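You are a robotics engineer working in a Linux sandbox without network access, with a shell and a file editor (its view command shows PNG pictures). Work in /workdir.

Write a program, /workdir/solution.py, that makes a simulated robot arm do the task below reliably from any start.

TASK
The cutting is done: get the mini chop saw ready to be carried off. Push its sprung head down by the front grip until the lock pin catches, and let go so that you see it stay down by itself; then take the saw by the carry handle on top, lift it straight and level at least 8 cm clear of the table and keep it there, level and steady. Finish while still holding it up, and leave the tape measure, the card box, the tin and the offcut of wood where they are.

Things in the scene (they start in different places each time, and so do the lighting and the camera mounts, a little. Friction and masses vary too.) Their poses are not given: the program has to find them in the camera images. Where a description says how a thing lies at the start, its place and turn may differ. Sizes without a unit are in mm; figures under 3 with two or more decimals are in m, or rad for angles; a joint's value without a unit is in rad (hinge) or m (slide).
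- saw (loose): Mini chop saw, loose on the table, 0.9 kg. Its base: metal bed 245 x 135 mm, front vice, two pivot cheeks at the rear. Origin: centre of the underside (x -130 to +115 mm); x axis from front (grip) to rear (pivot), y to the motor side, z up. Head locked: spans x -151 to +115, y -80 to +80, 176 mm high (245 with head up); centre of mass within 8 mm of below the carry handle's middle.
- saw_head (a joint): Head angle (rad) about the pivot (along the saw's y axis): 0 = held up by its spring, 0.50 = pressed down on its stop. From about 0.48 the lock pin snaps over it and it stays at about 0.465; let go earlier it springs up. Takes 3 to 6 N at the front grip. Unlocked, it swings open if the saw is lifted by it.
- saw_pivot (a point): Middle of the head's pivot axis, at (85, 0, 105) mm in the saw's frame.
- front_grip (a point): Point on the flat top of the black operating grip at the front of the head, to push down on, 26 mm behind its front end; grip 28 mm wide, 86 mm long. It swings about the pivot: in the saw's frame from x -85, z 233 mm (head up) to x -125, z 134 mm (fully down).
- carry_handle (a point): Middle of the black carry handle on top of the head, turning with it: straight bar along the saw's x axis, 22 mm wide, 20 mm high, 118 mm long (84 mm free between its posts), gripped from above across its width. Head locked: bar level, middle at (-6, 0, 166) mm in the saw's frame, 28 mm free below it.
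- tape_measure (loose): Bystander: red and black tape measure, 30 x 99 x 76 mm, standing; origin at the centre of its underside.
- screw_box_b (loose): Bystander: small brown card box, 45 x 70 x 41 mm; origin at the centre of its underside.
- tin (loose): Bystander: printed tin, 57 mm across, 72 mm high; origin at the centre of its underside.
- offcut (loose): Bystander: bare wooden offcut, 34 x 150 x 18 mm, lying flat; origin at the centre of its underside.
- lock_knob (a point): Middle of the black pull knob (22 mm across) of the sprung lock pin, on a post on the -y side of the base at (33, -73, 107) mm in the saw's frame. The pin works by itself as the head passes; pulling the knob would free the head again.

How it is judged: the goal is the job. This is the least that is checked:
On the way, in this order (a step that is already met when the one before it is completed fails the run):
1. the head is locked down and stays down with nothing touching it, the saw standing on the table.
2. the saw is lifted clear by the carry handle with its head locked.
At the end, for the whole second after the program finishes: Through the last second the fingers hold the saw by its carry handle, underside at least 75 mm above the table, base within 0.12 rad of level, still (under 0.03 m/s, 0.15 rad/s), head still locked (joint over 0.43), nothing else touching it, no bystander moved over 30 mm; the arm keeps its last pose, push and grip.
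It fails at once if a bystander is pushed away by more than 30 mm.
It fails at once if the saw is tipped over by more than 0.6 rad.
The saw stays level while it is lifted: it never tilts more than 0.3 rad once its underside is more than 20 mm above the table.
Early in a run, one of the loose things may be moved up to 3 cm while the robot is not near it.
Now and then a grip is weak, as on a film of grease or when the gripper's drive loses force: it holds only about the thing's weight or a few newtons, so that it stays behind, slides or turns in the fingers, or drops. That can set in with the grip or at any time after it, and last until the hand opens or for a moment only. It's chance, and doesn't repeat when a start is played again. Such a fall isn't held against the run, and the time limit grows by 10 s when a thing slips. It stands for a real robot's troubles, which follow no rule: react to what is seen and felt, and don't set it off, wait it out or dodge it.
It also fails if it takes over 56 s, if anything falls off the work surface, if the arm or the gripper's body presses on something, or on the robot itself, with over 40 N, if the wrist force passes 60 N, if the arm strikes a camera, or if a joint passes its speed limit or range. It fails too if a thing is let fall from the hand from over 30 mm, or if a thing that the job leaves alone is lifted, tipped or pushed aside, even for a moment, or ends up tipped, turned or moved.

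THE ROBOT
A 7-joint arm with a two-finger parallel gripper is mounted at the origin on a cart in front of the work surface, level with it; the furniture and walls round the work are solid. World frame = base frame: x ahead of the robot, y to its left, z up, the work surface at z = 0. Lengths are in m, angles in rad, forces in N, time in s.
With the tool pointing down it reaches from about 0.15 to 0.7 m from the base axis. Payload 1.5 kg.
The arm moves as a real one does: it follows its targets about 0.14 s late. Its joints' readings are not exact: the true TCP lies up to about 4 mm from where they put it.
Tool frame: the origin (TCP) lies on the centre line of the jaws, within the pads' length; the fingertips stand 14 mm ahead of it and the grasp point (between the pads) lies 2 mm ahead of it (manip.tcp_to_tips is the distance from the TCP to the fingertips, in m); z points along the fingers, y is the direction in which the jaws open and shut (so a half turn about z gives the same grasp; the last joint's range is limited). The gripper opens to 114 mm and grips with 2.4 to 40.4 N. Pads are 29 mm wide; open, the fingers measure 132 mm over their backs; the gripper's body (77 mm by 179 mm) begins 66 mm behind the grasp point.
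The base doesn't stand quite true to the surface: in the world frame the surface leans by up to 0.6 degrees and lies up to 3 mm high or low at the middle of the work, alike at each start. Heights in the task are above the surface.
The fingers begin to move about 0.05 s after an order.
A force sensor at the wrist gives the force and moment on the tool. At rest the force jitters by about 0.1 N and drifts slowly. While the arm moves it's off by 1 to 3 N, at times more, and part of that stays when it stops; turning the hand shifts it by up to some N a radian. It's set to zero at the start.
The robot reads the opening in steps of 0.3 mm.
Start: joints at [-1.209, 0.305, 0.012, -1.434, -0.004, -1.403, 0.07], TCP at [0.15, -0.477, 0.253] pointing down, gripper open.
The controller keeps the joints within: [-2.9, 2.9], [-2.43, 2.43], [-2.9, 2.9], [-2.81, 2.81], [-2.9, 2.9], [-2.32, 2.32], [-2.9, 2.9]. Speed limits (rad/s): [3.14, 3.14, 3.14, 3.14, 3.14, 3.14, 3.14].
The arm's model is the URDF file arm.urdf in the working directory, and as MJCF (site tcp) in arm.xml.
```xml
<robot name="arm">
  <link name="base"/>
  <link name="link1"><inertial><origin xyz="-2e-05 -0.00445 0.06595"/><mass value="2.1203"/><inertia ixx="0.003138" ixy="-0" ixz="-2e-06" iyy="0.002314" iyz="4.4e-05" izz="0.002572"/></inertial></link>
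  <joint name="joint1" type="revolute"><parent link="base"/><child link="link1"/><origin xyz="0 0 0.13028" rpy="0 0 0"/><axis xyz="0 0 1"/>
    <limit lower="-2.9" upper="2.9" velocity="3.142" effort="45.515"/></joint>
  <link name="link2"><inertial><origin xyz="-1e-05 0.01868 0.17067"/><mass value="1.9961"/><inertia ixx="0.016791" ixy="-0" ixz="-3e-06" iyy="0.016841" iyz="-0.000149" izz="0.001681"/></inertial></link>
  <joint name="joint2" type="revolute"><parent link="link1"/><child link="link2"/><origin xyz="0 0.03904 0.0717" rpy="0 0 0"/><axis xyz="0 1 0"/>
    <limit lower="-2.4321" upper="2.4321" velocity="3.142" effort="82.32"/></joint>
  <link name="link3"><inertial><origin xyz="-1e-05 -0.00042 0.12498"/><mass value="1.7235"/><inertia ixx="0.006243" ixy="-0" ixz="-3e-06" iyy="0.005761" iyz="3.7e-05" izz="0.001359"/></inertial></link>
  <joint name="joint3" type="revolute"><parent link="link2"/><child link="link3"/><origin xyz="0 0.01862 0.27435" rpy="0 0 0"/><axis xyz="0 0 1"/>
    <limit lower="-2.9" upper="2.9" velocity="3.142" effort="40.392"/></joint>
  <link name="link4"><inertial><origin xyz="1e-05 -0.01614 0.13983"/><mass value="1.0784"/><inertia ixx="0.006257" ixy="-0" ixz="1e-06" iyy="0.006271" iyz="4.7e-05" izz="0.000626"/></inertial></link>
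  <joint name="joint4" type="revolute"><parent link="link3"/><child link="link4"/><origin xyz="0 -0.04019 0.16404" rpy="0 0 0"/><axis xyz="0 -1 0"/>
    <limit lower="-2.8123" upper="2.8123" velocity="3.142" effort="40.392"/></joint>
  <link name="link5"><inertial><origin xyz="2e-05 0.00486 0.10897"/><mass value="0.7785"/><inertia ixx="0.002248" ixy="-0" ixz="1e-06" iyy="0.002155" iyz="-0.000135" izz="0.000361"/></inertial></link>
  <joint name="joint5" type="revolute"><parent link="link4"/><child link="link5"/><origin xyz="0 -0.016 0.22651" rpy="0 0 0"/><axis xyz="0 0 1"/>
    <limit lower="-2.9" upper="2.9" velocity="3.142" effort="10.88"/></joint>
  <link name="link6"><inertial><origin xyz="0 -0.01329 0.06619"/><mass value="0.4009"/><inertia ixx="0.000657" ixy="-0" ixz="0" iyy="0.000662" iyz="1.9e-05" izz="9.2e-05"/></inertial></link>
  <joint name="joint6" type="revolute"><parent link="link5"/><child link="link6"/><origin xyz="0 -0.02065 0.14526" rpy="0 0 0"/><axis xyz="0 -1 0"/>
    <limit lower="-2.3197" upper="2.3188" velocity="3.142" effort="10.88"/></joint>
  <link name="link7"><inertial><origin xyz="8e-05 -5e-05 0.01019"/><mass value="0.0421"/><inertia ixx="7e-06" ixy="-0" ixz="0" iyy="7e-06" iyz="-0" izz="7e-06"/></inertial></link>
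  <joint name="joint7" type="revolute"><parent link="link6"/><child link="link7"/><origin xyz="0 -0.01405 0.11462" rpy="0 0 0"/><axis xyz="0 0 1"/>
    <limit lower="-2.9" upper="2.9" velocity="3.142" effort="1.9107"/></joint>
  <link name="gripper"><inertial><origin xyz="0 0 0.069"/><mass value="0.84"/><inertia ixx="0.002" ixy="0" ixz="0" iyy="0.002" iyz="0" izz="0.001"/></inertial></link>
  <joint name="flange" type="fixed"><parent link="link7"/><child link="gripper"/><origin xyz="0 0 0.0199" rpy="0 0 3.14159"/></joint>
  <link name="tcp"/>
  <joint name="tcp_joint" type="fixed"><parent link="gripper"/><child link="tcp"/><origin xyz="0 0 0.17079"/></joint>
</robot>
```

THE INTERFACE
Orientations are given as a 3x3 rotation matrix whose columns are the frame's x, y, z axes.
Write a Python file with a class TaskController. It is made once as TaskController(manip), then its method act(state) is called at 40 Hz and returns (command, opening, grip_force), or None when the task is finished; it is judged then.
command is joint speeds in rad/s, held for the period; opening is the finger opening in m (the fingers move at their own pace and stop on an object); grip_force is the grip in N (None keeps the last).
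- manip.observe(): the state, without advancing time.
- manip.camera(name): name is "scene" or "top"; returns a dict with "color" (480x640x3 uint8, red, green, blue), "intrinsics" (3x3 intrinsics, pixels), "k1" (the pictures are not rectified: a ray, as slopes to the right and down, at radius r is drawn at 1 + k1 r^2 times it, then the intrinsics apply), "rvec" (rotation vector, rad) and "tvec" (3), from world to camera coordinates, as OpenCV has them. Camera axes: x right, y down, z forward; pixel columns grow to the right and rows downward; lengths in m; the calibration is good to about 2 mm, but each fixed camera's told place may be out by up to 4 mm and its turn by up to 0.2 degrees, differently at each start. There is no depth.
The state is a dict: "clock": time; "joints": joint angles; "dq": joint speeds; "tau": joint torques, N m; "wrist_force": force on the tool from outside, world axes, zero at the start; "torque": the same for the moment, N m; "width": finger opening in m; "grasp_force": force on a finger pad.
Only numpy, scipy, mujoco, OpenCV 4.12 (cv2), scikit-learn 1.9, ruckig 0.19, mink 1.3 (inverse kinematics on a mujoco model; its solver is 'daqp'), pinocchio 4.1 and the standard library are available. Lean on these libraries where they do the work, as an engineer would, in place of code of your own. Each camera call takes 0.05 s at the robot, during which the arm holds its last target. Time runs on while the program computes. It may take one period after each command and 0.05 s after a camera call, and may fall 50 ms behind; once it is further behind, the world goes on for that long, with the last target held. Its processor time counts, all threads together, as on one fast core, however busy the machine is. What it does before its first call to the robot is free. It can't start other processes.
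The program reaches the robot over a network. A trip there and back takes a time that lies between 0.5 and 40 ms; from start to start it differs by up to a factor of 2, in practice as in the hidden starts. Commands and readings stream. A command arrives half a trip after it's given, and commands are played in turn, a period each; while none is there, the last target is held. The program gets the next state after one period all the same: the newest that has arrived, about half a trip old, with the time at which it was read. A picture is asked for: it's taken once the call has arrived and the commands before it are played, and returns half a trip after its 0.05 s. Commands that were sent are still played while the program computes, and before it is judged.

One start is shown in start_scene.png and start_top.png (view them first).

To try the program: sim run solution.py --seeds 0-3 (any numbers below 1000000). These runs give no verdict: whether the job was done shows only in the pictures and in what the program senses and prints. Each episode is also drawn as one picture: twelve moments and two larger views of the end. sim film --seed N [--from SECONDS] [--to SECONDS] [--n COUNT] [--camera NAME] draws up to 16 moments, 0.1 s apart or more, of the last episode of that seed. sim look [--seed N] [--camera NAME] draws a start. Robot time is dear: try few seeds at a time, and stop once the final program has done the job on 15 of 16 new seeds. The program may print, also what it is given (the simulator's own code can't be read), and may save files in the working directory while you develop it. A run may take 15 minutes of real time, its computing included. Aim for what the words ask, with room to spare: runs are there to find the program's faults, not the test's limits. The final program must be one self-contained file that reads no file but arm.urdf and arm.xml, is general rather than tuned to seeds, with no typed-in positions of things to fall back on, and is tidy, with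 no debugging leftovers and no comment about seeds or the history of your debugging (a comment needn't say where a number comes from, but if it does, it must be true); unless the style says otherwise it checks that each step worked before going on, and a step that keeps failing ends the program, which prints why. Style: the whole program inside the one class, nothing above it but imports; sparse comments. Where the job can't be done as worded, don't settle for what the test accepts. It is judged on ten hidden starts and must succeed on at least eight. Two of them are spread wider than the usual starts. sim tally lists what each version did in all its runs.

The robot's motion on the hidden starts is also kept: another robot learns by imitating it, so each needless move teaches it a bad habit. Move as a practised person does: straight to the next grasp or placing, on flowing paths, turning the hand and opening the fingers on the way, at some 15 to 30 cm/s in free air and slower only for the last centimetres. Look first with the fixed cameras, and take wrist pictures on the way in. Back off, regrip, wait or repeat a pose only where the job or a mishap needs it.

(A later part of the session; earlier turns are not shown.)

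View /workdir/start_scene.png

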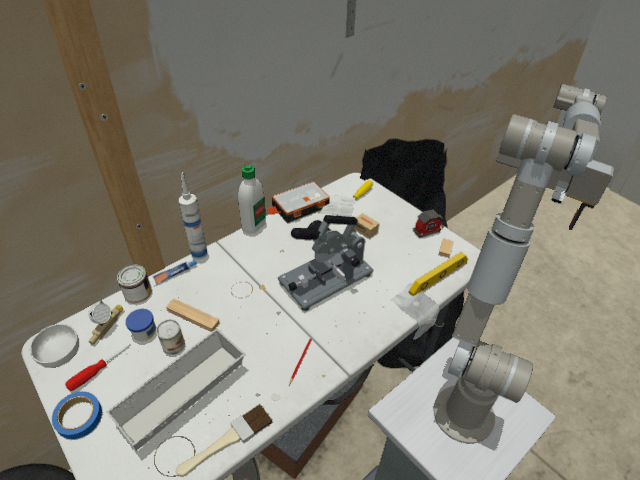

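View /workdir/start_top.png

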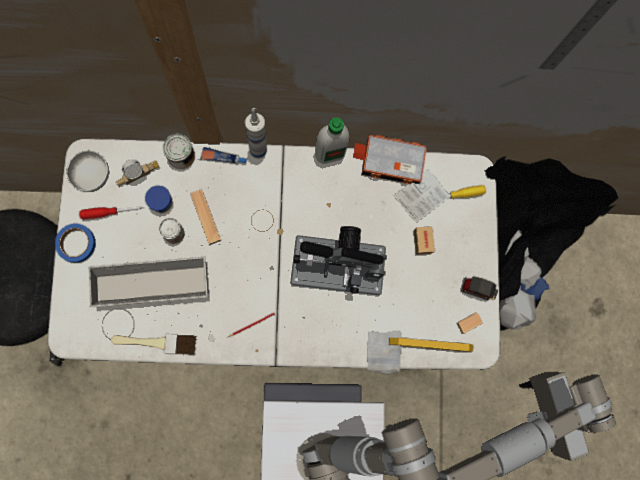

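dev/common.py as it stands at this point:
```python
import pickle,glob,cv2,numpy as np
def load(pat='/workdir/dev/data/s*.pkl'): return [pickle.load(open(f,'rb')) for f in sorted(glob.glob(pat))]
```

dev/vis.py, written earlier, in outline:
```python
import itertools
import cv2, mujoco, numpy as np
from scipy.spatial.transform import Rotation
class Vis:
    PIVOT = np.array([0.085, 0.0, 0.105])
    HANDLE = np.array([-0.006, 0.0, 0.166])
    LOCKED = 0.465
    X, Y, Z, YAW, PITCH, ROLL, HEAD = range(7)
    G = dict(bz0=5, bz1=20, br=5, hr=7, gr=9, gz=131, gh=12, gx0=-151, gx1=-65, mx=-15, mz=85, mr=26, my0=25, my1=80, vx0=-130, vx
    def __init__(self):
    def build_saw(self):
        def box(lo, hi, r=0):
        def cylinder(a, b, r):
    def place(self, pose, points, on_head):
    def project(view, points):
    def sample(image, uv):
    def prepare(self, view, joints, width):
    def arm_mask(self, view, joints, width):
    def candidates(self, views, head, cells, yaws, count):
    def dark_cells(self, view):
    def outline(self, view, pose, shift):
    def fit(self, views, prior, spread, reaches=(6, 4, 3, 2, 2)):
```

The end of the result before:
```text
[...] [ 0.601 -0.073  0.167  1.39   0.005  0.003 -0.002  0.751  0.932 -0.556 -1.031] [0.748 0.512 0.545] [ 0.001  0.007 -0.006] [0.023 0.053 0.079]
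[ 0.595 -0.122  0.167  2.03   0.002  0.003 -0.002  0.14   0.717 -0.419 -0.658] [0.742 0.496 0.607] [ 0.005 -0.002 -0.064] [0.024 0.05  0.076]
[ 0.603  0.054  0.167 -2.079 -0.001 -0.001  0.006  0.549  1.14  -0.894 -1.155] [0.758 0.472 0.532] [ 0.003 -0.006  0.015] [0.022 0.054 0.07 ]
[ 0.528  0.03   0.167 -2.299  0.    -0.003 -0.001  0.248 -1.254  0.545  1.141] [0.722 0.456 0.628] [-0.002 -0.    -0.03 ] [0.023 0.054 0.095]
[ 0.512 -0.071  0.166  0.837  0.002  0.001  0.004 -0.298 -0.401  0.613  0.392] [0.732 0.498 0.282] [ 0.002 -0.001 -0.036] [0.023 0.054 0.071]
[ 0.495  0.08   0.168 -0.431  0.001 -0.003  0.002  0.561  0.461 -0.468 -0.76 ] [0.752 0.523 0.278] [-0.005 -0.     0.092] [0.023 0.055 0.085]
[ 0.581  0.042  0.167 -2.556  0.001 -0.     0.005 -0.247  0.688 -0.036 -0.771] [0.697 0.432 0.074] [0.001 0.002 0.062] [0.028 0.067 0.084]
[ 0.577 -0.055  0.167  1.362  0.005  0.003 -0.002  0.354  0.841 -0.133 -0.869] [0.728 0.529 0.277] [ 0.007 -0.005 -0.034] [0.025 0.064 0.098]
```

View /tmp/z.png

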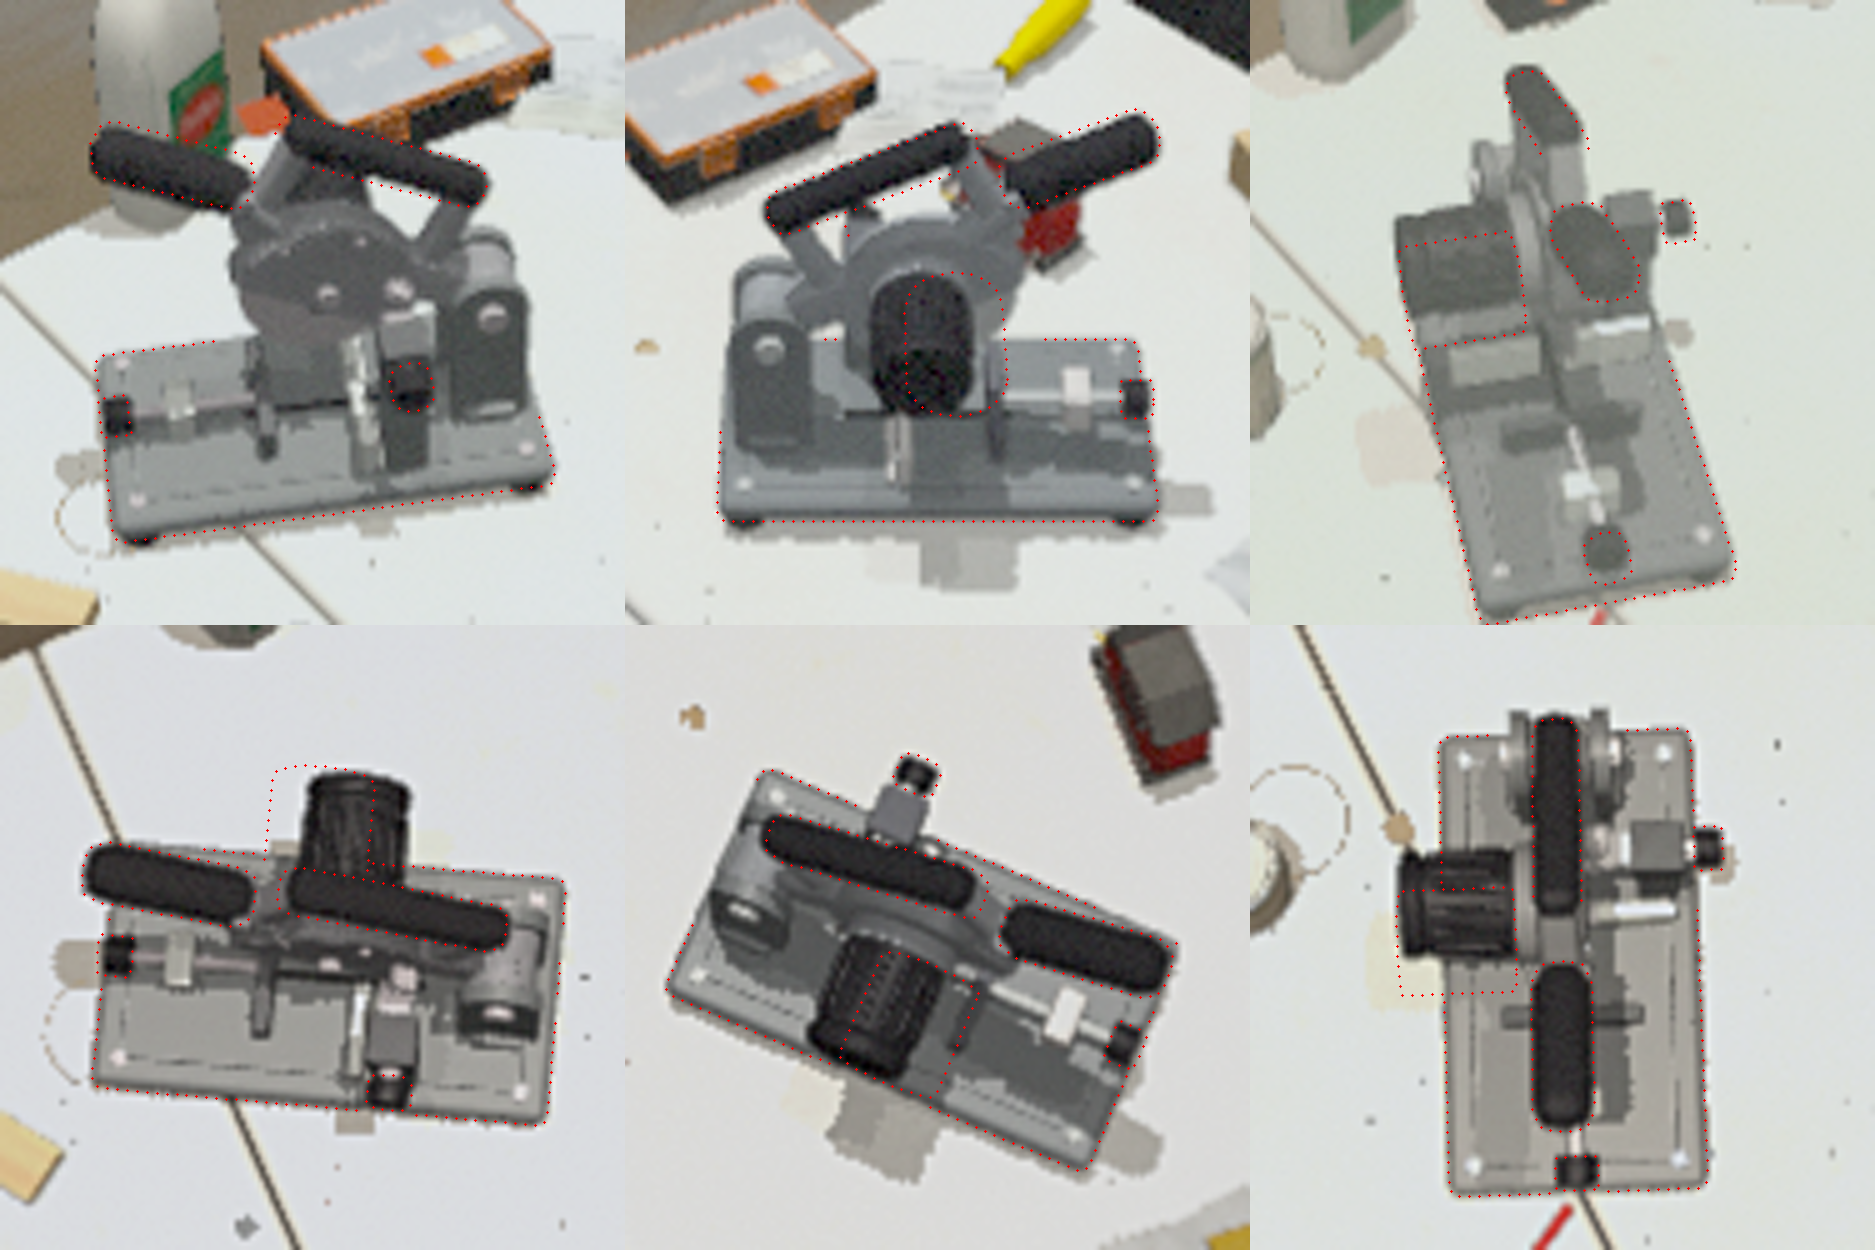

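```bash
cd /workdir/dev; cat > t2.py <<'E'
from common import *; from vis import *; import time
cv2.setNumThreads(1)
np.set_printoptions(precision=3,suppress=True,linewidth=160)
V=Vis(); P=pickle.load(open('poses.pkl','rb'))
sp=np.array([.05,.05,.003,.3,.006,.006,.002,1.3,1.3,1.3,1.3])
VS=[[V.prepare(d[n],d['state']['joints'],.114) for n in ('top','scene')] for d in load()]
V.G.update(mx=2,mz=78)
def tot():
    V.build_saw(); s=0
    for vs,p in zip(VS,P):
        V.fit(vs,p,np.full(11,1e-7),(2,)); st,m,_=V.last
        s+=np.mean(st*np.exp(-.5*(m/.8)**2))
    return s/len(P)
for it in range(4):
    V.build_saw()
    for i,vs in enumerate(VS):
        p=P[i].copy(); p[2]=.166; p[4:]=0
        P[i]=V.fit(vs,p,sp)[0]
    best=tot()
    for k in V.G:
        for s in (1,-1):
            while True:
                V.G[k]+=s
                try: t=tot()
                except Exception: t=0
                if t>best+2e-4: best=t
                else: V.G[k]-=s; break
    print(best,V.G)
print(np.array(P)); print(np.mean(P,0))
V.build_saw()
cv2.imwrite('/tmp/z.png',np.vstack([np.hstack([V.draw(VS[i][n],P[i],n) for i in (1,5,10)]) for n in (1,0)]))
E
python t2.py
```

View /tmp/z.png

```text
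0.7793630911531201 {'bz0': 4, 'bz1': 23, 'br': 5, 'hr': 8, 'gr': 12, 'gz': 128, 'gh': 13, 'gx0': -151, 'gx1': -66, 'mx': 6, 'mz': 86, 'mr': 26, 'my0': 22, 'my1': 79, 'vx0': -128, 'vx1': -114, 'vz': 37, 'vr': 10}
0.8161592410925004 {'bz0': 2, 'bz1': 24, 'br': 5, 'hr': 8, 'gr': 12, 'gz': 127, 'gh': 13, 'gx0': -150, 'gx1': -65, 'mx': 5, 'mz': 88, 'mr': 26, 'my0': 22, 'my1': 79, 'vx0': -127, 'vx1': -114, 'vz': 37, 'vr': 10}
0.8242655619197915 {'bz0': 2, 'bz1': 23, 'br': 5, 'hr': 8, 'gr': 12, 'gz': 127, 'gh': 13, 'gx0': -150, 'gx1': -65, 'mx': 4, 'mz': 89, 'mr': 26, 'my0': 23, 'my1': 79, 'vx0': -127, 'vx1': -114, 'vz': 37, 'vr': 10}
0.8257149164063665 {'bz0': 2, 'bz1': 23, 'br': 5, 'hr': 8, 'gr': 12, 'gz': 127, 'gh': 13, 'gx0': -150, 'gx1': -65, 'mx': 4, 'mz': 89, 'mr': 26, 'my0': 23, 'my1': 79, 'vx0': -127, 'vx1': -114, 'vz': 37, 'vr': 10}
[[ 0.638  0.011  0.167 -0.839  0.002 -0.003 -0.    -0.588  0.873  0.141 -1.137]
 [ 0.565 -0.128  0.167  0.798  0.005  0.003 -0.001 -0.476 -0.995  1.172  0.61 ]
 [ 0.606 -0.056  0.165 -0.298  0.002 -0.002 -0.     0.363 -0.51   0.238  1.002]
 [ 0.58  -0.054  0.167  1.785  0.002  0.006 -0.     0.889  0.735 -0.836 -0.377]
 [ 0.602 -0.074  0.167  1.397  0.003  0.005 -0.     0.559  1.249 -0.541 -1.317]
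 [ 0.596 -0.124  0.168  2.036  0.001  0.005 -0.    -0.043  0.889 -0.317 -1.021]
 [ 0.603  0.054  0.167 -2.08  -0.001 -0.003 -0.     0.55   1.272 -0.902 -1.16 ]
 [ 0.529  0.029  0.167 -2.303  0.001 -0.004 -0.    -0.034 -1.137  0.695  0.754]
 [ 0.513 -0.072  0.166  0.84   0.001  0.004 -0.    -0.625 -0.074  0.77   0.321]
 [ 0.497  0.08   0.169 -0.432  0.003 -0.002 -0.     0.632  0.843 -0.57  -1.237]
 [ 0.582  0.042  0.167 -2.559 -0.    -0.003 -0.    -0.256  0.695  0.055 -0.632]
 [ 0.578 -0.056  0.166  1.366  0.003  0.004 -0.     0.147  1.245 -0.143 -0.943]]
[ 0.574 -0.029  0.167 -0.024  0.002  0.001 -0.     0.093  0.424 -0.02  -0.428]
```

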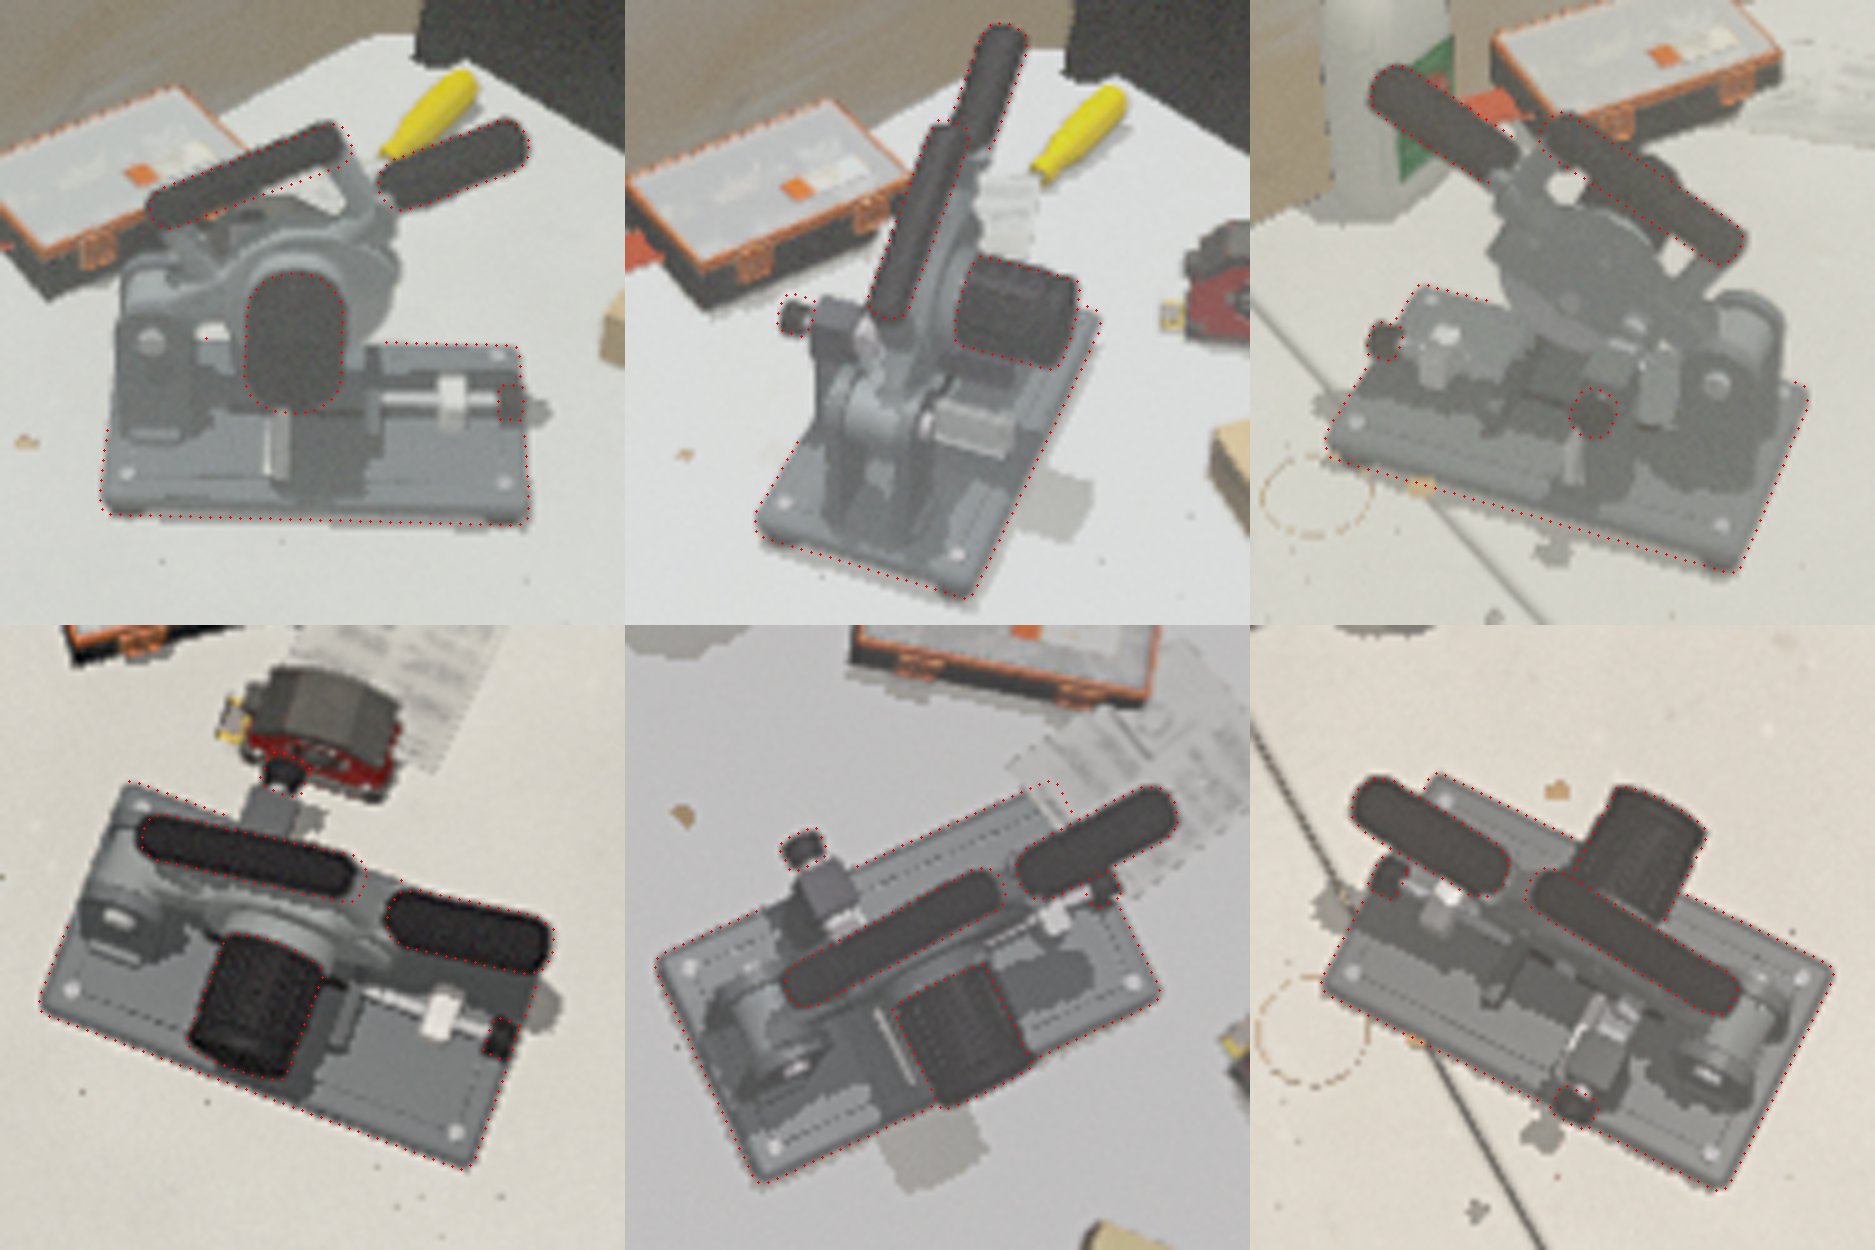

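```bash
cd /workdir; cat > solution.py <<'E'
import itertools

import cv2
import mink
import mujoco
import numpy as np
import ruckig
from scipy.interpolate import BPoly
from scipy.spatial.transform import Rotation


class TaskController:
    """Locks the chop saw's head down, then lifts the saw by its carry handle.

    A saw pose is the world position of the locked handle's middle, yaw, pitch, roll, the head
    angle, and a pixel shift per camera. A hand pose is the TCP's x, y, z and its yaw.
    """

    DT = 0.025
    CAMERAS = ("top", "scene")
    YAW, PITCH, ROLL, HEAD = 3, 4, 5, 6

    # Points in the saw's frame, head locked.
    PIVOT = np.array([0.085, 0.0, 0.105])
    HANDLE = np.array([-0.006, 0.0, 0.166])
    FRONT_GRIP = np.array([-0.124, 0.0, 0.142])
    LOCKED, STOP = 0.465, 0.50
    HANDLE_WIDTH = 0.022

    HOVER, RELEASE = -0.20, 0.17  # Fingertip stations on the grip's arc, as head angles.
    OPENING, GRIP_FORCE = 0.070, 40.0
    LIFT = 0.110
    TRIES = 4

    # How far each entry of a saw pose may plausibly be from the guess that a fit starts at.
    FIRST_SPREAD = np.array([0.05, 0.05, 0.003, 0.3, 0.006, 0.006, 0.01] + [1.3] * 4)
    STANDING_SPREAD = np.array([0.05, 0.05, 0.001, 0.3, 0.004, 0.004, 0.05] + [0.2] * 4)
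    HELD_SPREAD = np.array([0.01, 0.01, 0.01, 0.03, 0.1, 0.03, 0.02] + [0.2] * 4)
    GOOD_FIT = 0.55

    class Failure(Exception):
        pass

    def __init__(self, manip):
        cv2.setNumThreads(1)
        self.manip = manip
        self.model = mujoco.MjModel.from_xml_path("arm.xml")
        self.model.jnt_range[3, 1] = -0.4  # At long reach the hand leans and the elbow stays bent.
        self.data = mujoco.MjData(self.model)
        self.arm = mink.Configuration(self.model)
        self.hand_task = mink.FrameTask("tcp", "site", position_cost=1.0, orientation_cost=0.05)
        self.posture_task = mink.PostureTask(self.model, cost=[0, 0, 0.02, 0, 0, 0, 0], gain=0.05)
        self.posture_task.set_target(np.zeros(7))
        self.limits = [mink.ConfigurationLimit(self.model, gain=0.2),
                       mink.VelocityLimit(self.model, {f"joint{i}": 2.2 for i in range(1, 8)})]
        self.work_area = np.dstack(np.meshgrid(np.arange(0.2, 0.8, 0.01), np.arange(-0.55, 0.55, 0.01), [0.02]))
        self.build_saw()
        self.state = self.hand = self.saw = self.opening = None
        self.forces = []
        self.steps = self.job()

    def act(self, state):
        self.state = state
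        self.forces.append(np.array(state["wrist_force"]))
        try:
            return next(self.steps), self.opening, self.GRIP_FORCE
        except StopIteration:
            print("Done: the saw is held up, locked and level.")
        except self.Failure as reason:
            print(f"Stopped: {reason}.")
        return None

    # The job

    def job(self):
        self.arm.update(np.array(self.state["joints"]))
        position, R = self.tcp(self.state["joints"])
        self.hand = np.r_[position, np.arctan2(R[1, 0], R[0, 0])]
        self.opening = self.state["width"]
        yield from self.find_saw()
        for _ in range(self.TRIES):
            if not self.is_locked():
                yield from self.lock_head()
            if (yield from self.grasp_handle()) and (yield from self.lift()):
                return
            yield from self.let_go()
        raise self.Failure("the saw would not stay in the fingers")

    def lock_head(self):
        self.opening = 0.0
        yield from self.go_over_grip()
        yield from self.find_saw()
        for _ in range(self.TRIES):
            yield from self.press()
            yield from self.follow([self.hand, self.on_arc(0.35), self.on_arc(self.RELEASE)], 0.16)
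            yield from self.find_saw()
            if self.is_locked():
                return
            print("The head did not stay down.")
            yield from self.go_over_grip()
        raise self.Failure("the head does not lock")

    def is_locked(self):
        return self.saw[self.HEAD] > 0.42

    def on_arc(self, head):
        """The hand pose that puts the shut fingertips' front edge on the grip at this head angle."""
        pose = self.saw.copy()
        pose[self.HEAD] = head
        point = self.place(pose, self.FRONT_GRIP[None], [True])[0]
        rearward = np.array([np.cos(pose[self.YAW]), np.sin(pose[self.YAW]), 0.0])
        return self.hand_pose(point + 0.010 * rearward + [0, 0, self.manip.tcp_to_tips])

    def hand_pose(self, position):
        """Jaws across the saw, by the smaller turn of the last joint."""
        swing = np.arctan2(position[1], position[0]) - np.arctan2(self.hand[1], self.hand[0])
        unturned = self.hand[3] + swing
        return np.r_[position, unturned + (self.saw[self.YAW] - unturned + np.pi / 2) % np.pi - np.pi / 2]

    def go_over_grip(self):
        goal = self.on_arc(self.HOVER)
        first, second = (self.hand + share * (goal - self.hand) for share in (0.15, 0.8))
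        first[2] = second[2] = goal[2] + 0.015
        yield from self.follow([self.hand, first, second, goal], 0.28)

    def press(self):
        zero = self.force()
        arc = [self.on_arc(head) for head in (self.HOVER + 0.07, 0.0, 0.22, self.STOP - 0.06)]
        yield from self.follow([self.hand] + arc, 0.12, end_speed=0.02,
                               until=lambda: (self.force() - zero)[2] > 15.0)
        yield from self.follow([self.hand, self.on_arc(self.STOP + 0.07)], 0.02, start_speed=0.02,
                               until=lambda: (self.force() - zero)[2] > 12.0)

    def grasp_handle(self):
        self.opening = self.OPENING
        goal = self.hand_pose(self.saw[:3] - [0, 0, 0.002])
        above = goal.copy()
        above[2] = max(self.hand[2], goal[2] + 0.04)
        yield from self.follow([self.hand, (self.hand + 3 * above) / 4, above, goal], 0.18)
        self.opening = 0.0
        for _ in range(60):
            yield np.zeros(7)
            if self.state["grasp_force"] > 0.7 * self.GRIP_FORCE:
                break
        yield from self.wait(0.1)
        return self.has_handle()

    def has_handle(self):
        return abs(self.state["width"] - self.HANDLE_WIDTH) < 0.004

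    def lift(self):
        yield from self.follow([self.hand, self.hand + [0, 0, self.LIFT, 0]], 0.15, accel=0.4)
        yield from self.wait(0.3)
        guess = self.saw.copy()
        guess[2] += self.LIFT
        pose, quality = self.fit(self.look(), guess, self.HELD_SPREAD)
        return True

    def let_go(self):
        yield from self.wait(0.3)

    # Motion

    def tcp(self, joints):
        self.data.qpos[:] = joints
        mujoco.mj_kinematics(self.model, self.data)
        return self.data.site_xpos[0].copy(), self.data.site_xmat[0].reshape(3, 3).copy()

    def force(self, samples=2):
        return np.mean(self.forces[-samples:], axis=0)

    def wait(self, seconds):
        for _ in range(round(seconds / self.DT)):
            yield self.step_to(self.hand)

    def step_to(self, hand):
        self.hand = hand
        down = mink.SO3.from_z_radians(hand[3]) @ mink.SO3.from_x_radians(np.pi)
        self.hand_task.set_target(mink.SE3.from_rotation_and_translation(down, hand[:3]))
        speeds = mink.solve_ik(self.arm, [self.hand_task, self.posture_task], self.DT, "daqp",
                               damping=1e-6, limits=self.limits)
        self.arm.integrate_inplace(speeds, self.DT)
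        return speeds

    def follow(self, controls, speed, accel=0.6, start_speed=0.0, end_speed=0.0, until=None):
        """Runs along the Bezier curve of these hand poses; returns True if `until` cut it short."""
        path = BPoly(np.array(controls)[:, None], [0, 1])(np.linspace(0, 1, 200))
        along = np.r_[0, np.cumsum(np.linalg.norm(np.diff(path, axis=0) * [1, 1, 1, 0.1], axis=1))]
        move, timing = ruckig.InputParameter(1), ruckig.Trajectory(1)
        move.current_position, move.target_position = [0.0], [along[-1]]
        move.current_velocity, move.target_velocity = [start_speed], [end_speed]
        move.max_velocity, move.max_acceleration, move.max_jerk = [speed], [accel], [8 * accel]
        ruckig.Ruckig(1).calculate(move, timing)
        ticks = max(1, round(timing.duration / self.DT))
        for t in np.linspace(0, timing.duration, ticks + 1)[1:]:
            if until and until():
                return True
            s = timing.at_time(t)[0][0]
            yield self.step_to(np.array([np.interp(s, along, axis) for axis in path.T]))
        return False

    # Seeing

    def build_saw(self):
        def box(low, high, radius=0):
            signs = itertools.product((-1, 1), repeat=3)
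            rounding = [np.array(d) / np.linalg.norm(d) for d in itertools.product((0, 1), repeat=3) if any(d)]
            middle, core = np.add(low, high) / 2, np.subtract(high, low) / 2 - radius
            return np.unique([middle + s * (core + radius * d) for s in signs for d in rounding], axis=0)

        def cylinder(a, b, radius):
            side = np.cross(np.subtract(b, a), (0, 0, 1)) / np.linalg.norm(np.subtract(b, a))
            angle = np.linspace(0, 2 * np.pi, 16, endpoint=False)[:, None]
            ring = radius * (np.cos(angle) * side + np.sin(angle) * [0, 0, 1])
            return np.vstack([ring + a, ring + b])

        # Convex parts in mm, head locked: vertices, turns with the head, darker than its surround.
        parts = [
            (box((-130, -67.5, 3), (115, 67.5, 23), 5), False, True),  # bed
            (box((-65, -11, 156), (53, 11, 176), 8), True, True),  # carry handle
            (box((-151, -14, 114), (-65, 14, 140), 12), True, True),  # front grip
            (cylinder((4, 23, 89), (4, 79, 89), 26), True, True),  # motor
            (cylinder((33, -80, 107), (33, -66, 107), 11), False, True),  # lock knob
            (cylinder((-127, 0, 37), (-114, 0, 37), 10), False, True),  # vice knob
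            (cylinder((-8, -14, 85), (-8, 14, 85), 48), True, False),  # blade guard
            (box((62, -28, 20), (108, 28, 126)), False, False),  # cheeks
            (box((20, -62, 20), (46, -35, 120)), False, False),  # lock post
            (box((-66, -9, 110), (-48, 9, 156)), True, False),  # handle posts
            (box((36, -9, 100), (52, 9, 156)), True, False),
        ]
        shapes, turns, self.dark = zip(*parts)
        sizes = [len(shape) for shape in shapes]
        self.vertices = np.vstack(shapes) / 1000
        self.on_head = np.repeat(turns, sizes)
        self.members = np.split(np.arange(len(self.vertices)), np.cumsum(sizes)[:-1])

        # Spots that look black (0), grey (1) and bright (2) wherever the saw stands.
        black = [np.linspace((-140, 0, 127), (-78, 0, 127), 5), np.linspace((-55, 0, 166), (43, 0, 166), 5),
                 np.linspace((4, 40, 89), (4, 70, 89), 3)]
        bed = [np.linspace((-118, y, 20), (103, y, 20), 7) for y in (-55, 55)]
        table = [np.linspace((-120, y, 10), (105, y, 10), 6) for y in (-84, 84)]
        table += [np.linspace((x, -55, 10), (x, 55, 10), 4) for x in (-146, 131)]
        self.spots = np.vstack(black + bed + table) / 1000
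        self.spot_shade = np.repeat([0, 1, 2], [sum(map(len, group)) for group in (black, bed, table)])

    def place(self, pose, points, on_head):
        swing = cv2.Rodrigues(np.array([0.0, self.LOCKED - pose[self.HEAD], 0.0]))[0]
        points = np.where(np.reshape(on_head, (-1, 1)), (points - self.PIVOT) @ swing.T + self.PIVOT, points)
        return (points - self.HANDLE) @ Rotation.from_euler("ZYX", pose[3:6]).as_matrix().T + pose[:3]

    @staticmethod
    def project(view, points):
        local = points @ view["R"].T + view["tvec"]
        x, y = local[..., 0] / local[..., 2], local[..., 1] / local[..., 2]
        stretch = 1 + view["k1"] * np.minimum(x * x + y * y, 1.5)
        K = view["intrinsics"]
        return np.stack([K[0, 0] * stretch * x + K[0, 2], K[1, 1] * stretch * y + K[1, 2]], axis=-1)

    @staticmethod
    def sample(image, pixels):
        return cv2.remap(image, pixels.astype(np.float32), None, cv2.INTER_LINEAR, borderMode=cv2.BORDER_REPLICATE)

    def look(self):
        views = []
        for name in self.CAMERAS:
            view = dict(self.manip.camera(name))
            view["R"] = cv2.Rodrigues(np.asarray(view["rvec"], float))[0]
            view["arm"] = self.arm_mask(view, self.manip.observe())
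            red, green, blue = cv2.split(view["color"])
            grey = cv2.GaussianBlur(cv2.max(cv2.max(red, green), blue).astype(np.float32), (0, 0), 0.7)
            area = self.project(view, self.work_area)
            black, white = np.percentile(self.sample(grey, area)[self.sample(view["arm"], area) == 0], [0.5, 75])
            view["grey"] = np.clip((grey - float(black)) / float(white - black), 0, 1)
            views.append(view)
        return views

    def arm_mask(self, view, state):
        position, R = self.tcp(state["joints"])
        mask = np.zeros(view["color"].shape[:2], np.uint8)
        chain = self.data.xpos
        for a, b, radius in zip(chain, chain[1:], (0.08, 0.08, 0.075, 0.07, 0.065, 0.06, 0.055, 0.05)):
            depth = min(view["R"][2] @ end + view["tvec"][2] for end in (a, b))
            ends = np.int32(self.project(view, np.array([a, b])))
            cv2.line(mask, ends[0], ends[1], 255, int(2 * radius * view["intrinsics"][0, 0] / depth))
        half = state["width"] / 2
        body = (-0.045, 0.045), (-0.096, 0.096), (-0.175, -0.058)
        fingers = [((-0.02, 0.02), (side * (half - 0.005), side * (half + 0.018)), (-0.07, 0.019)) for side in (-1, 1)]
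        for spans in [body] + fingers:
            corners = np.array(list(itertools.product(*spans))) @ R.T + position
            cv2.fillConvexPoly(mask, cv2.convexHull(np.int32(self.project(view, corners))), 255)
        return mask

    def find_saw(self):
        """Locates the standing saw: near its last pose if it has one, else anywhere in reach."""
        for _ in range(self.TRIES):
            views = self.look()
            for guesses, spread in self.searches(views):
                pose, quality = max((self.fit(views, guess, spread) for guess in guesses), key=lambda fit: fit[1])
                if quality > self.GOOD_FIT:
                    self.saw = pose
                    return
            yield from self.wait(0.2)
        raise self.Failure("the saw cannot be made out standing on the table")

    def searches(self, views):
        turns = np.radians(np.arange(-180, 180, 10))
        if self.saw is None:
            standing = np.r_[0, 0, self.HANDLE[2], np.zeros(8)]
            yield self.best_guesses(views, standing, self.dark_places(views[0]), turns, [0.0], 3), self.FIRST_SPREAD
            return
        heads = [0.0, self.RELEASE, self.LOCKED]
        near = self.saw[:2] + np.array(list(itertools.product(np.linspace(-0.04, 0.04, 9), repeat=2)))
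        near_turns = self.saw[self.YAW] + np.linspace(-0.3, 0.3, 5)
        yield self.best_guesses(views, self.saw, near, near_turns, heads, 1), self.STANDING_SPREAD
        yield self.best_guesses(views, self.saw, self.dark_places(views[1]), turns, heads, 4), self.STANDING_SPREAD

    def dark_places(self, view):
        light = np.clip((self.sample(view["grey"], self.project(view, self.work_area)) - 0.5) / 0.3, 0, 1)
        blob = np.minimum(cv2.blur(light, (31, 31)), 0.55) - cv2.blur(light, (11, 11))
        return self.work_area.reshape(-1, 3)[np.argsort(-blob.ravel())[:150], :2]

    def best_guesses(self, views, base, places, yaws, heads, count):
        """Scores every place, yaw and head angle by the shades at the saw's spots."""
        shapes = np.tile(base, (len(yaws) * len(heads), 1))
        shapes[:, :2] = 0
        shapes[:, [self.YAW, self.HEAD]] = list(itertools.product(yaws, heads))
        offsets = np.array([self.place(shape, self.spots, self.spot_shade == 0) for shape in shapes])
        world = np.pad(places, ((0, 0), (0, 1)))[:, None, None] + offsets
        score = 0
        for view in views:
            pixels = self.project(view, world.reshape(-1, len(self.spots), 3))
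            grey = self.sample(view["grey"], pixels)
            bright = np.clip((grey - 0.5) / 0.3, 0, 1)
            match = np.choose(self.spot_shade, [np.clip(1.3 - grey / 0.2, 0, 1), 1 - bright, bright])
            score += np.where(self.sample(view["arm"], pixels) > 0, 0.6, match).mean(axis=1)
        score = score.reshape(len(places), len(shapes))
        guesses = []
        for _ in range(count):
            i, j = np.unravel_index(score.argmax(), score.shape)
            guesses.append(np.r_[places[i], shapes[j, 2:]])
            alike = np.cos(shapes[:, self.YAW] - shapes[j, self.YAW]) > 0.95
            score[np.ix_(np.linalg.norm(places - places[i], axis=1) < 0.025, alike)] = 0
        return guesses

    def outline(self, view, pose, shift):
        """Visible outline samples of the dark parts: saw point, on head, pixel, outward normal."""
        world = self.place(pose, self.vertices, self.on_head)
        pixels = (self.project(view, world) + shift).astype(np.float32)
        depths = [np.inf] + [view["R"][2] @ world[m].mean(axis=0) for m in self.members[1:]]
        cover = view["arm"].copy()
        rows = []
        for part in np.argsort(depths):
            members = self.members[part]
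            hull = members[cv2.convexHull(pixels[members], returnPoints=False)[:, 0]]
            if self.dark[part]:
                sides = pixels[np.roll(hull, -1)] - pixels[hull]
                lengths = np.linalg.norm(sides, axis=1) + 1e-9
                ends = np.cumsum(lengths)
                along = np.arange(1, ends[-1], 2.0)
                k = np.searchsorted(ends, along)
                t = ((ends[k] - along) / lengths[k])[:, None]
                a, b = hull[k], np.roll(hull, -1)[k]
                point, at = (t * v[a] + (1 - t) * v[b] for v in (self.vertices, pixels))
                normal = sides[k, ::-1] * [1, -1] / lengths[k, None]
                seen = self.sample(cover, np.array([at - normal, at + 1.5 * normal])).max(axis=0) == 0
                rows.append(np.c_[point, self.on_head[a], at, normal][seen])
            cv2.fillConvexPoly(cover, np.int32(pixels[hull] * 8), 255, shift=3)
        return np.split(np.vstack(rows), [3, 4, 6], axis=1)

    def edges(self, view, pose, shift, reach):
        """Per outline sample: pixels to the nearest dark-to-bright edge, its strength, the Jacobian."""
        points, on_head, at, normal = self.outline(view, pose, pose[shift])
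        jacobian = np.zeros((len(points), len(pose)))
        if not len(points):
            return np.zeros(0), np.zeros(0), jacobian
        offsets = np.arange(-reach - 1, reach + 1.01, 0.25)
        tone = np.sqrt(self.sample(view["grey"], at[:, None] + offsets[:, None] * normal[:, None]) + 0.05)
        rise, offsets = tone[:, 8:] - tone[:, :-8], offsets[4:-4]
        best = (rise * np.exp(-0.5 * (offsets / (1.2 * reach)) ** 2)).argmax(axis=1)
        strength = np.clip((rise[np.arange(len(best)), best] - 0.04) / 0.12, 0, 1)
        nudges = np.eye(8, len(pose), -1) * 1e-5
        moved = self.project(view, np.array([self.place(pose + nudge, points, on_head) for nudge in nudges]))
        jacobian[:, :7] = ((moved[1:] - moved[0]) * normal).sum(axis=-1).T / 1e-5
        jacobian[:, shift] = normal
        return offsets[best], strength, jacobian

    def fit(self, views, guess, spread):
        """Pulls the model's outline onto the image edges; returns the pose and the share that agrees."""
        pose = guess.copy()
        for reach in (6, 4, 3, 2, 2):
            found = [self.edges(view, pose, slice(7 + 2 * n, 9 + 2 * n), reach) for n, view in enumerate(views)]
            miss, strength, J = map(np.concatenate, zip(*found))
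            if len(miss) < 40:
                return guess, 0.0
            change = np.zeros(len(pose))
            for _ in range(4):
                weight = 0.3 * strength / (1 + ((miss - J @ change) / (0.3 * reach)) ** 2)
                change = np.linalg.solve(J.T @ (weight[:, None] * J) + np.diag(spread ** -2),
                                         J.T @ (weight * miss) + (guess - pose) / spread ** 2)
            pose += change
        return pose, np.mean(strength * np.exp(-0.5 * (miss - J @ change) ** 2))
E
cat > dev/wrap.txt <<'E'


import pickle as _pk, time as _tm, sys as _sys
np.set_printoptions(precision=4, suppress=True, linewidth=170)
_Base = TaskController
class TaskController(_Base):
    def __init__(s, m):
        super().__init__(m); s.log=[]; s.looks=[]; s.fits=[]
    def look(s):
        v=super().look(); st=s.manip.observe()
        s.looks.append((st,[{k:x for k,x in w.items() if k in('color','intrinsics','k1','rvec','tvec')} for w in v])); return v
    def fit(s, v, g, sp):
        p,q=super().fit(v,g,sp); s.fits.append((len(s.looks)-1,g,p,q))
        print('t=%.2f'%s.state['clock'],p[:7],'q=%.2f'%q); return p,q
    def act(s, st):
        t=_tm.process_time(); r=super().act(st)
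        g=s.steps; names=[]
        while g is not None and hasattr(g,'gi_code'): names.append(g.gi_code.co_name); g=g.gi_yieldfrom
        s.log.append(dict(st,hand=s.hand.copy(),q=s.arm.q.copy(),tcp=s.tcp(st['joints'])[0],cmd=None if r is None else r[0],ph='/'.join(names[1:]),cpu=_tm.process_time()-t))
        if r is None:
            name='/workdir/dev/data/r_%d_%d.pkl'%(s.fits[0][2][0]*1000,s.fits[0][2][3]*100)
            _pk.dump((s.log,s.looks,s.fits),open(name,'wb')); print(name)
        return r
E
cat > dev/go.sh <<'E'
cd /workdir; cat solution.py dev/wrap.txt $2 > dev/logged.py; sim run dev/logged.py --seeds $1
E
cat > dev/fake.py <<'E'
import sys,os; os.chdir('/workdir'); sys.path[:0]=['/workdir','/workdir/dev']
from common import *; from solution import TaskController; import time
np.set_printoptions(precision=3,suppress=True,linewidth=160)
for d in load():
    class M:
        tcp_to_tips=.014
        def camera(s,n): return d[n]
        def observe(s): return d['state']
    c=TaskController(M()); st=d['state']; V=[]
    t=time.process_time(); c.act(st); t=time.process_time()-t
    for i in range(200):
        r=c.act(st); V.append(r[0])
    print(c.saw[:7],'%.3f'%t,np.abs(V).max(0),c.arm.q, c.tcp(c.arm.q)[0]-c.hand[:3])
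v=[c.look() for _ in '1'][0]
for n,uv in (('top',None),): pass
E
python dev/fake.py
```

```text
[ 0.638  0.011  0.167 -0.839  0.002 -0.004 -0.003] 0.153 [0.654 0.449 0.028 0.646 0.008 0.326 0.48 ] [ 0.218  0.529 -0.    -1.381  0.    -1.232  1.057] [-0. -0.  0.]
[ 0.564 -0.128  0.166  0.795  0.004  0.001 -0.018] 0.136 [0.56  0.288 0.028 0.367 0.008 0.296 0.635] [-0.337  0.445 -0.    -1.546  0.    -1.151 -1.133] [-0.  0.  0.]
[ 0.605 -0.056  0.165 -0.298  0.003 -0.003 -0.009] 0.112 [0.632 0.36  0.028 0.492 0.008 0.332 0.185] [ 0.019  0.384 -0.    -1.63   0.    -1.128  0.317] [-0. -0.  0.]
[ 0.579 -0.055  0.167  1.783  0.001  0.005 -0.02 ] 0.120 [0.615 0.385 0.028 0.534 0.008 0.236 0.656] [-0.209  0.65  -0.    -1.198  0.    -1.294  1.149] [-0.  0.  0.]
[ 0.601 -0.074  0.167  1.396  0.003  0.005 -0.011] 0.107 [0.606 0.392 0.028 0.554 0.008 0.262 0.836] [-0.249  0.618 -0.    -1.255  0.    -1.269  1.497] [-0.  0.  0.]
[ 0.596 -0.124  0.168  2.033  0.001  0.005 -0.019] 0.130 [0.59  0.432 0.028 0.646 0.008 0.216 0.505] [-0.283  0.798 -0.    -0.934  0.    -1.409  0.825] [-0.  0.  0.]
[ 0.603  0.054  0.167 -2.08  -0.001 -0.004 -0.   ] 0.144 [0.634 0.468 0.028 0.697 0.008 0.231 0.519] [ 0.272  0.766  0.    -0.954 -0.    -1.422 -0.79 ] [-0. -0.  0.]
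[ 0.529  0.03   0.167 -2.302  0.    -0.004 -0.011] 0.134 [0.656 0.38  0.028 0.491 0.008 0.215 0.439] [ 0.236  0.614  0.    -1.235 -0.    -1.292 -0.604] [-0. -0.  0.]
[ 0.513 -0.072  0.166  0.84   0.002  0.004 -0.006] 0.133 [0.602 0.246 0.028 0.323 0.008 0.304 0.582] [-0.266  0.314 -0.    -1.742  0.    -1.086 -1.106] [-0.  0.  0.]
[ 0.496  0.08   0.169 -0.432  0.003 -0.003 -0.012] 0.135 [0.776 0.39  0.028 0.382 0.008 0.32  0.42 ] [ 0.385  0.201  0.    -1.861 -0.    -1.08   0.817] [-0. -0.  0.]
[ 0.582  0.042  0.167 -2.558  0.    -0.004  0.001] 0.138 [0.641 0.454 0.028 0.662 0.008 0.21  0.363] [ 0.199  0.788  0.    -0.923 -0.    -1.431 -0.385] [-0. -0.  0.]
[ 0.578 -0.056  0.166  1.365  0.004  0.006 -0.005] 0.146 [0.563 0.331 0.028 0.444 0.008 0.267 0.795] [-0.228  0.547 -0.    -1.367  0.    -1.228 -1.593] [-0.  0.  0.]
```

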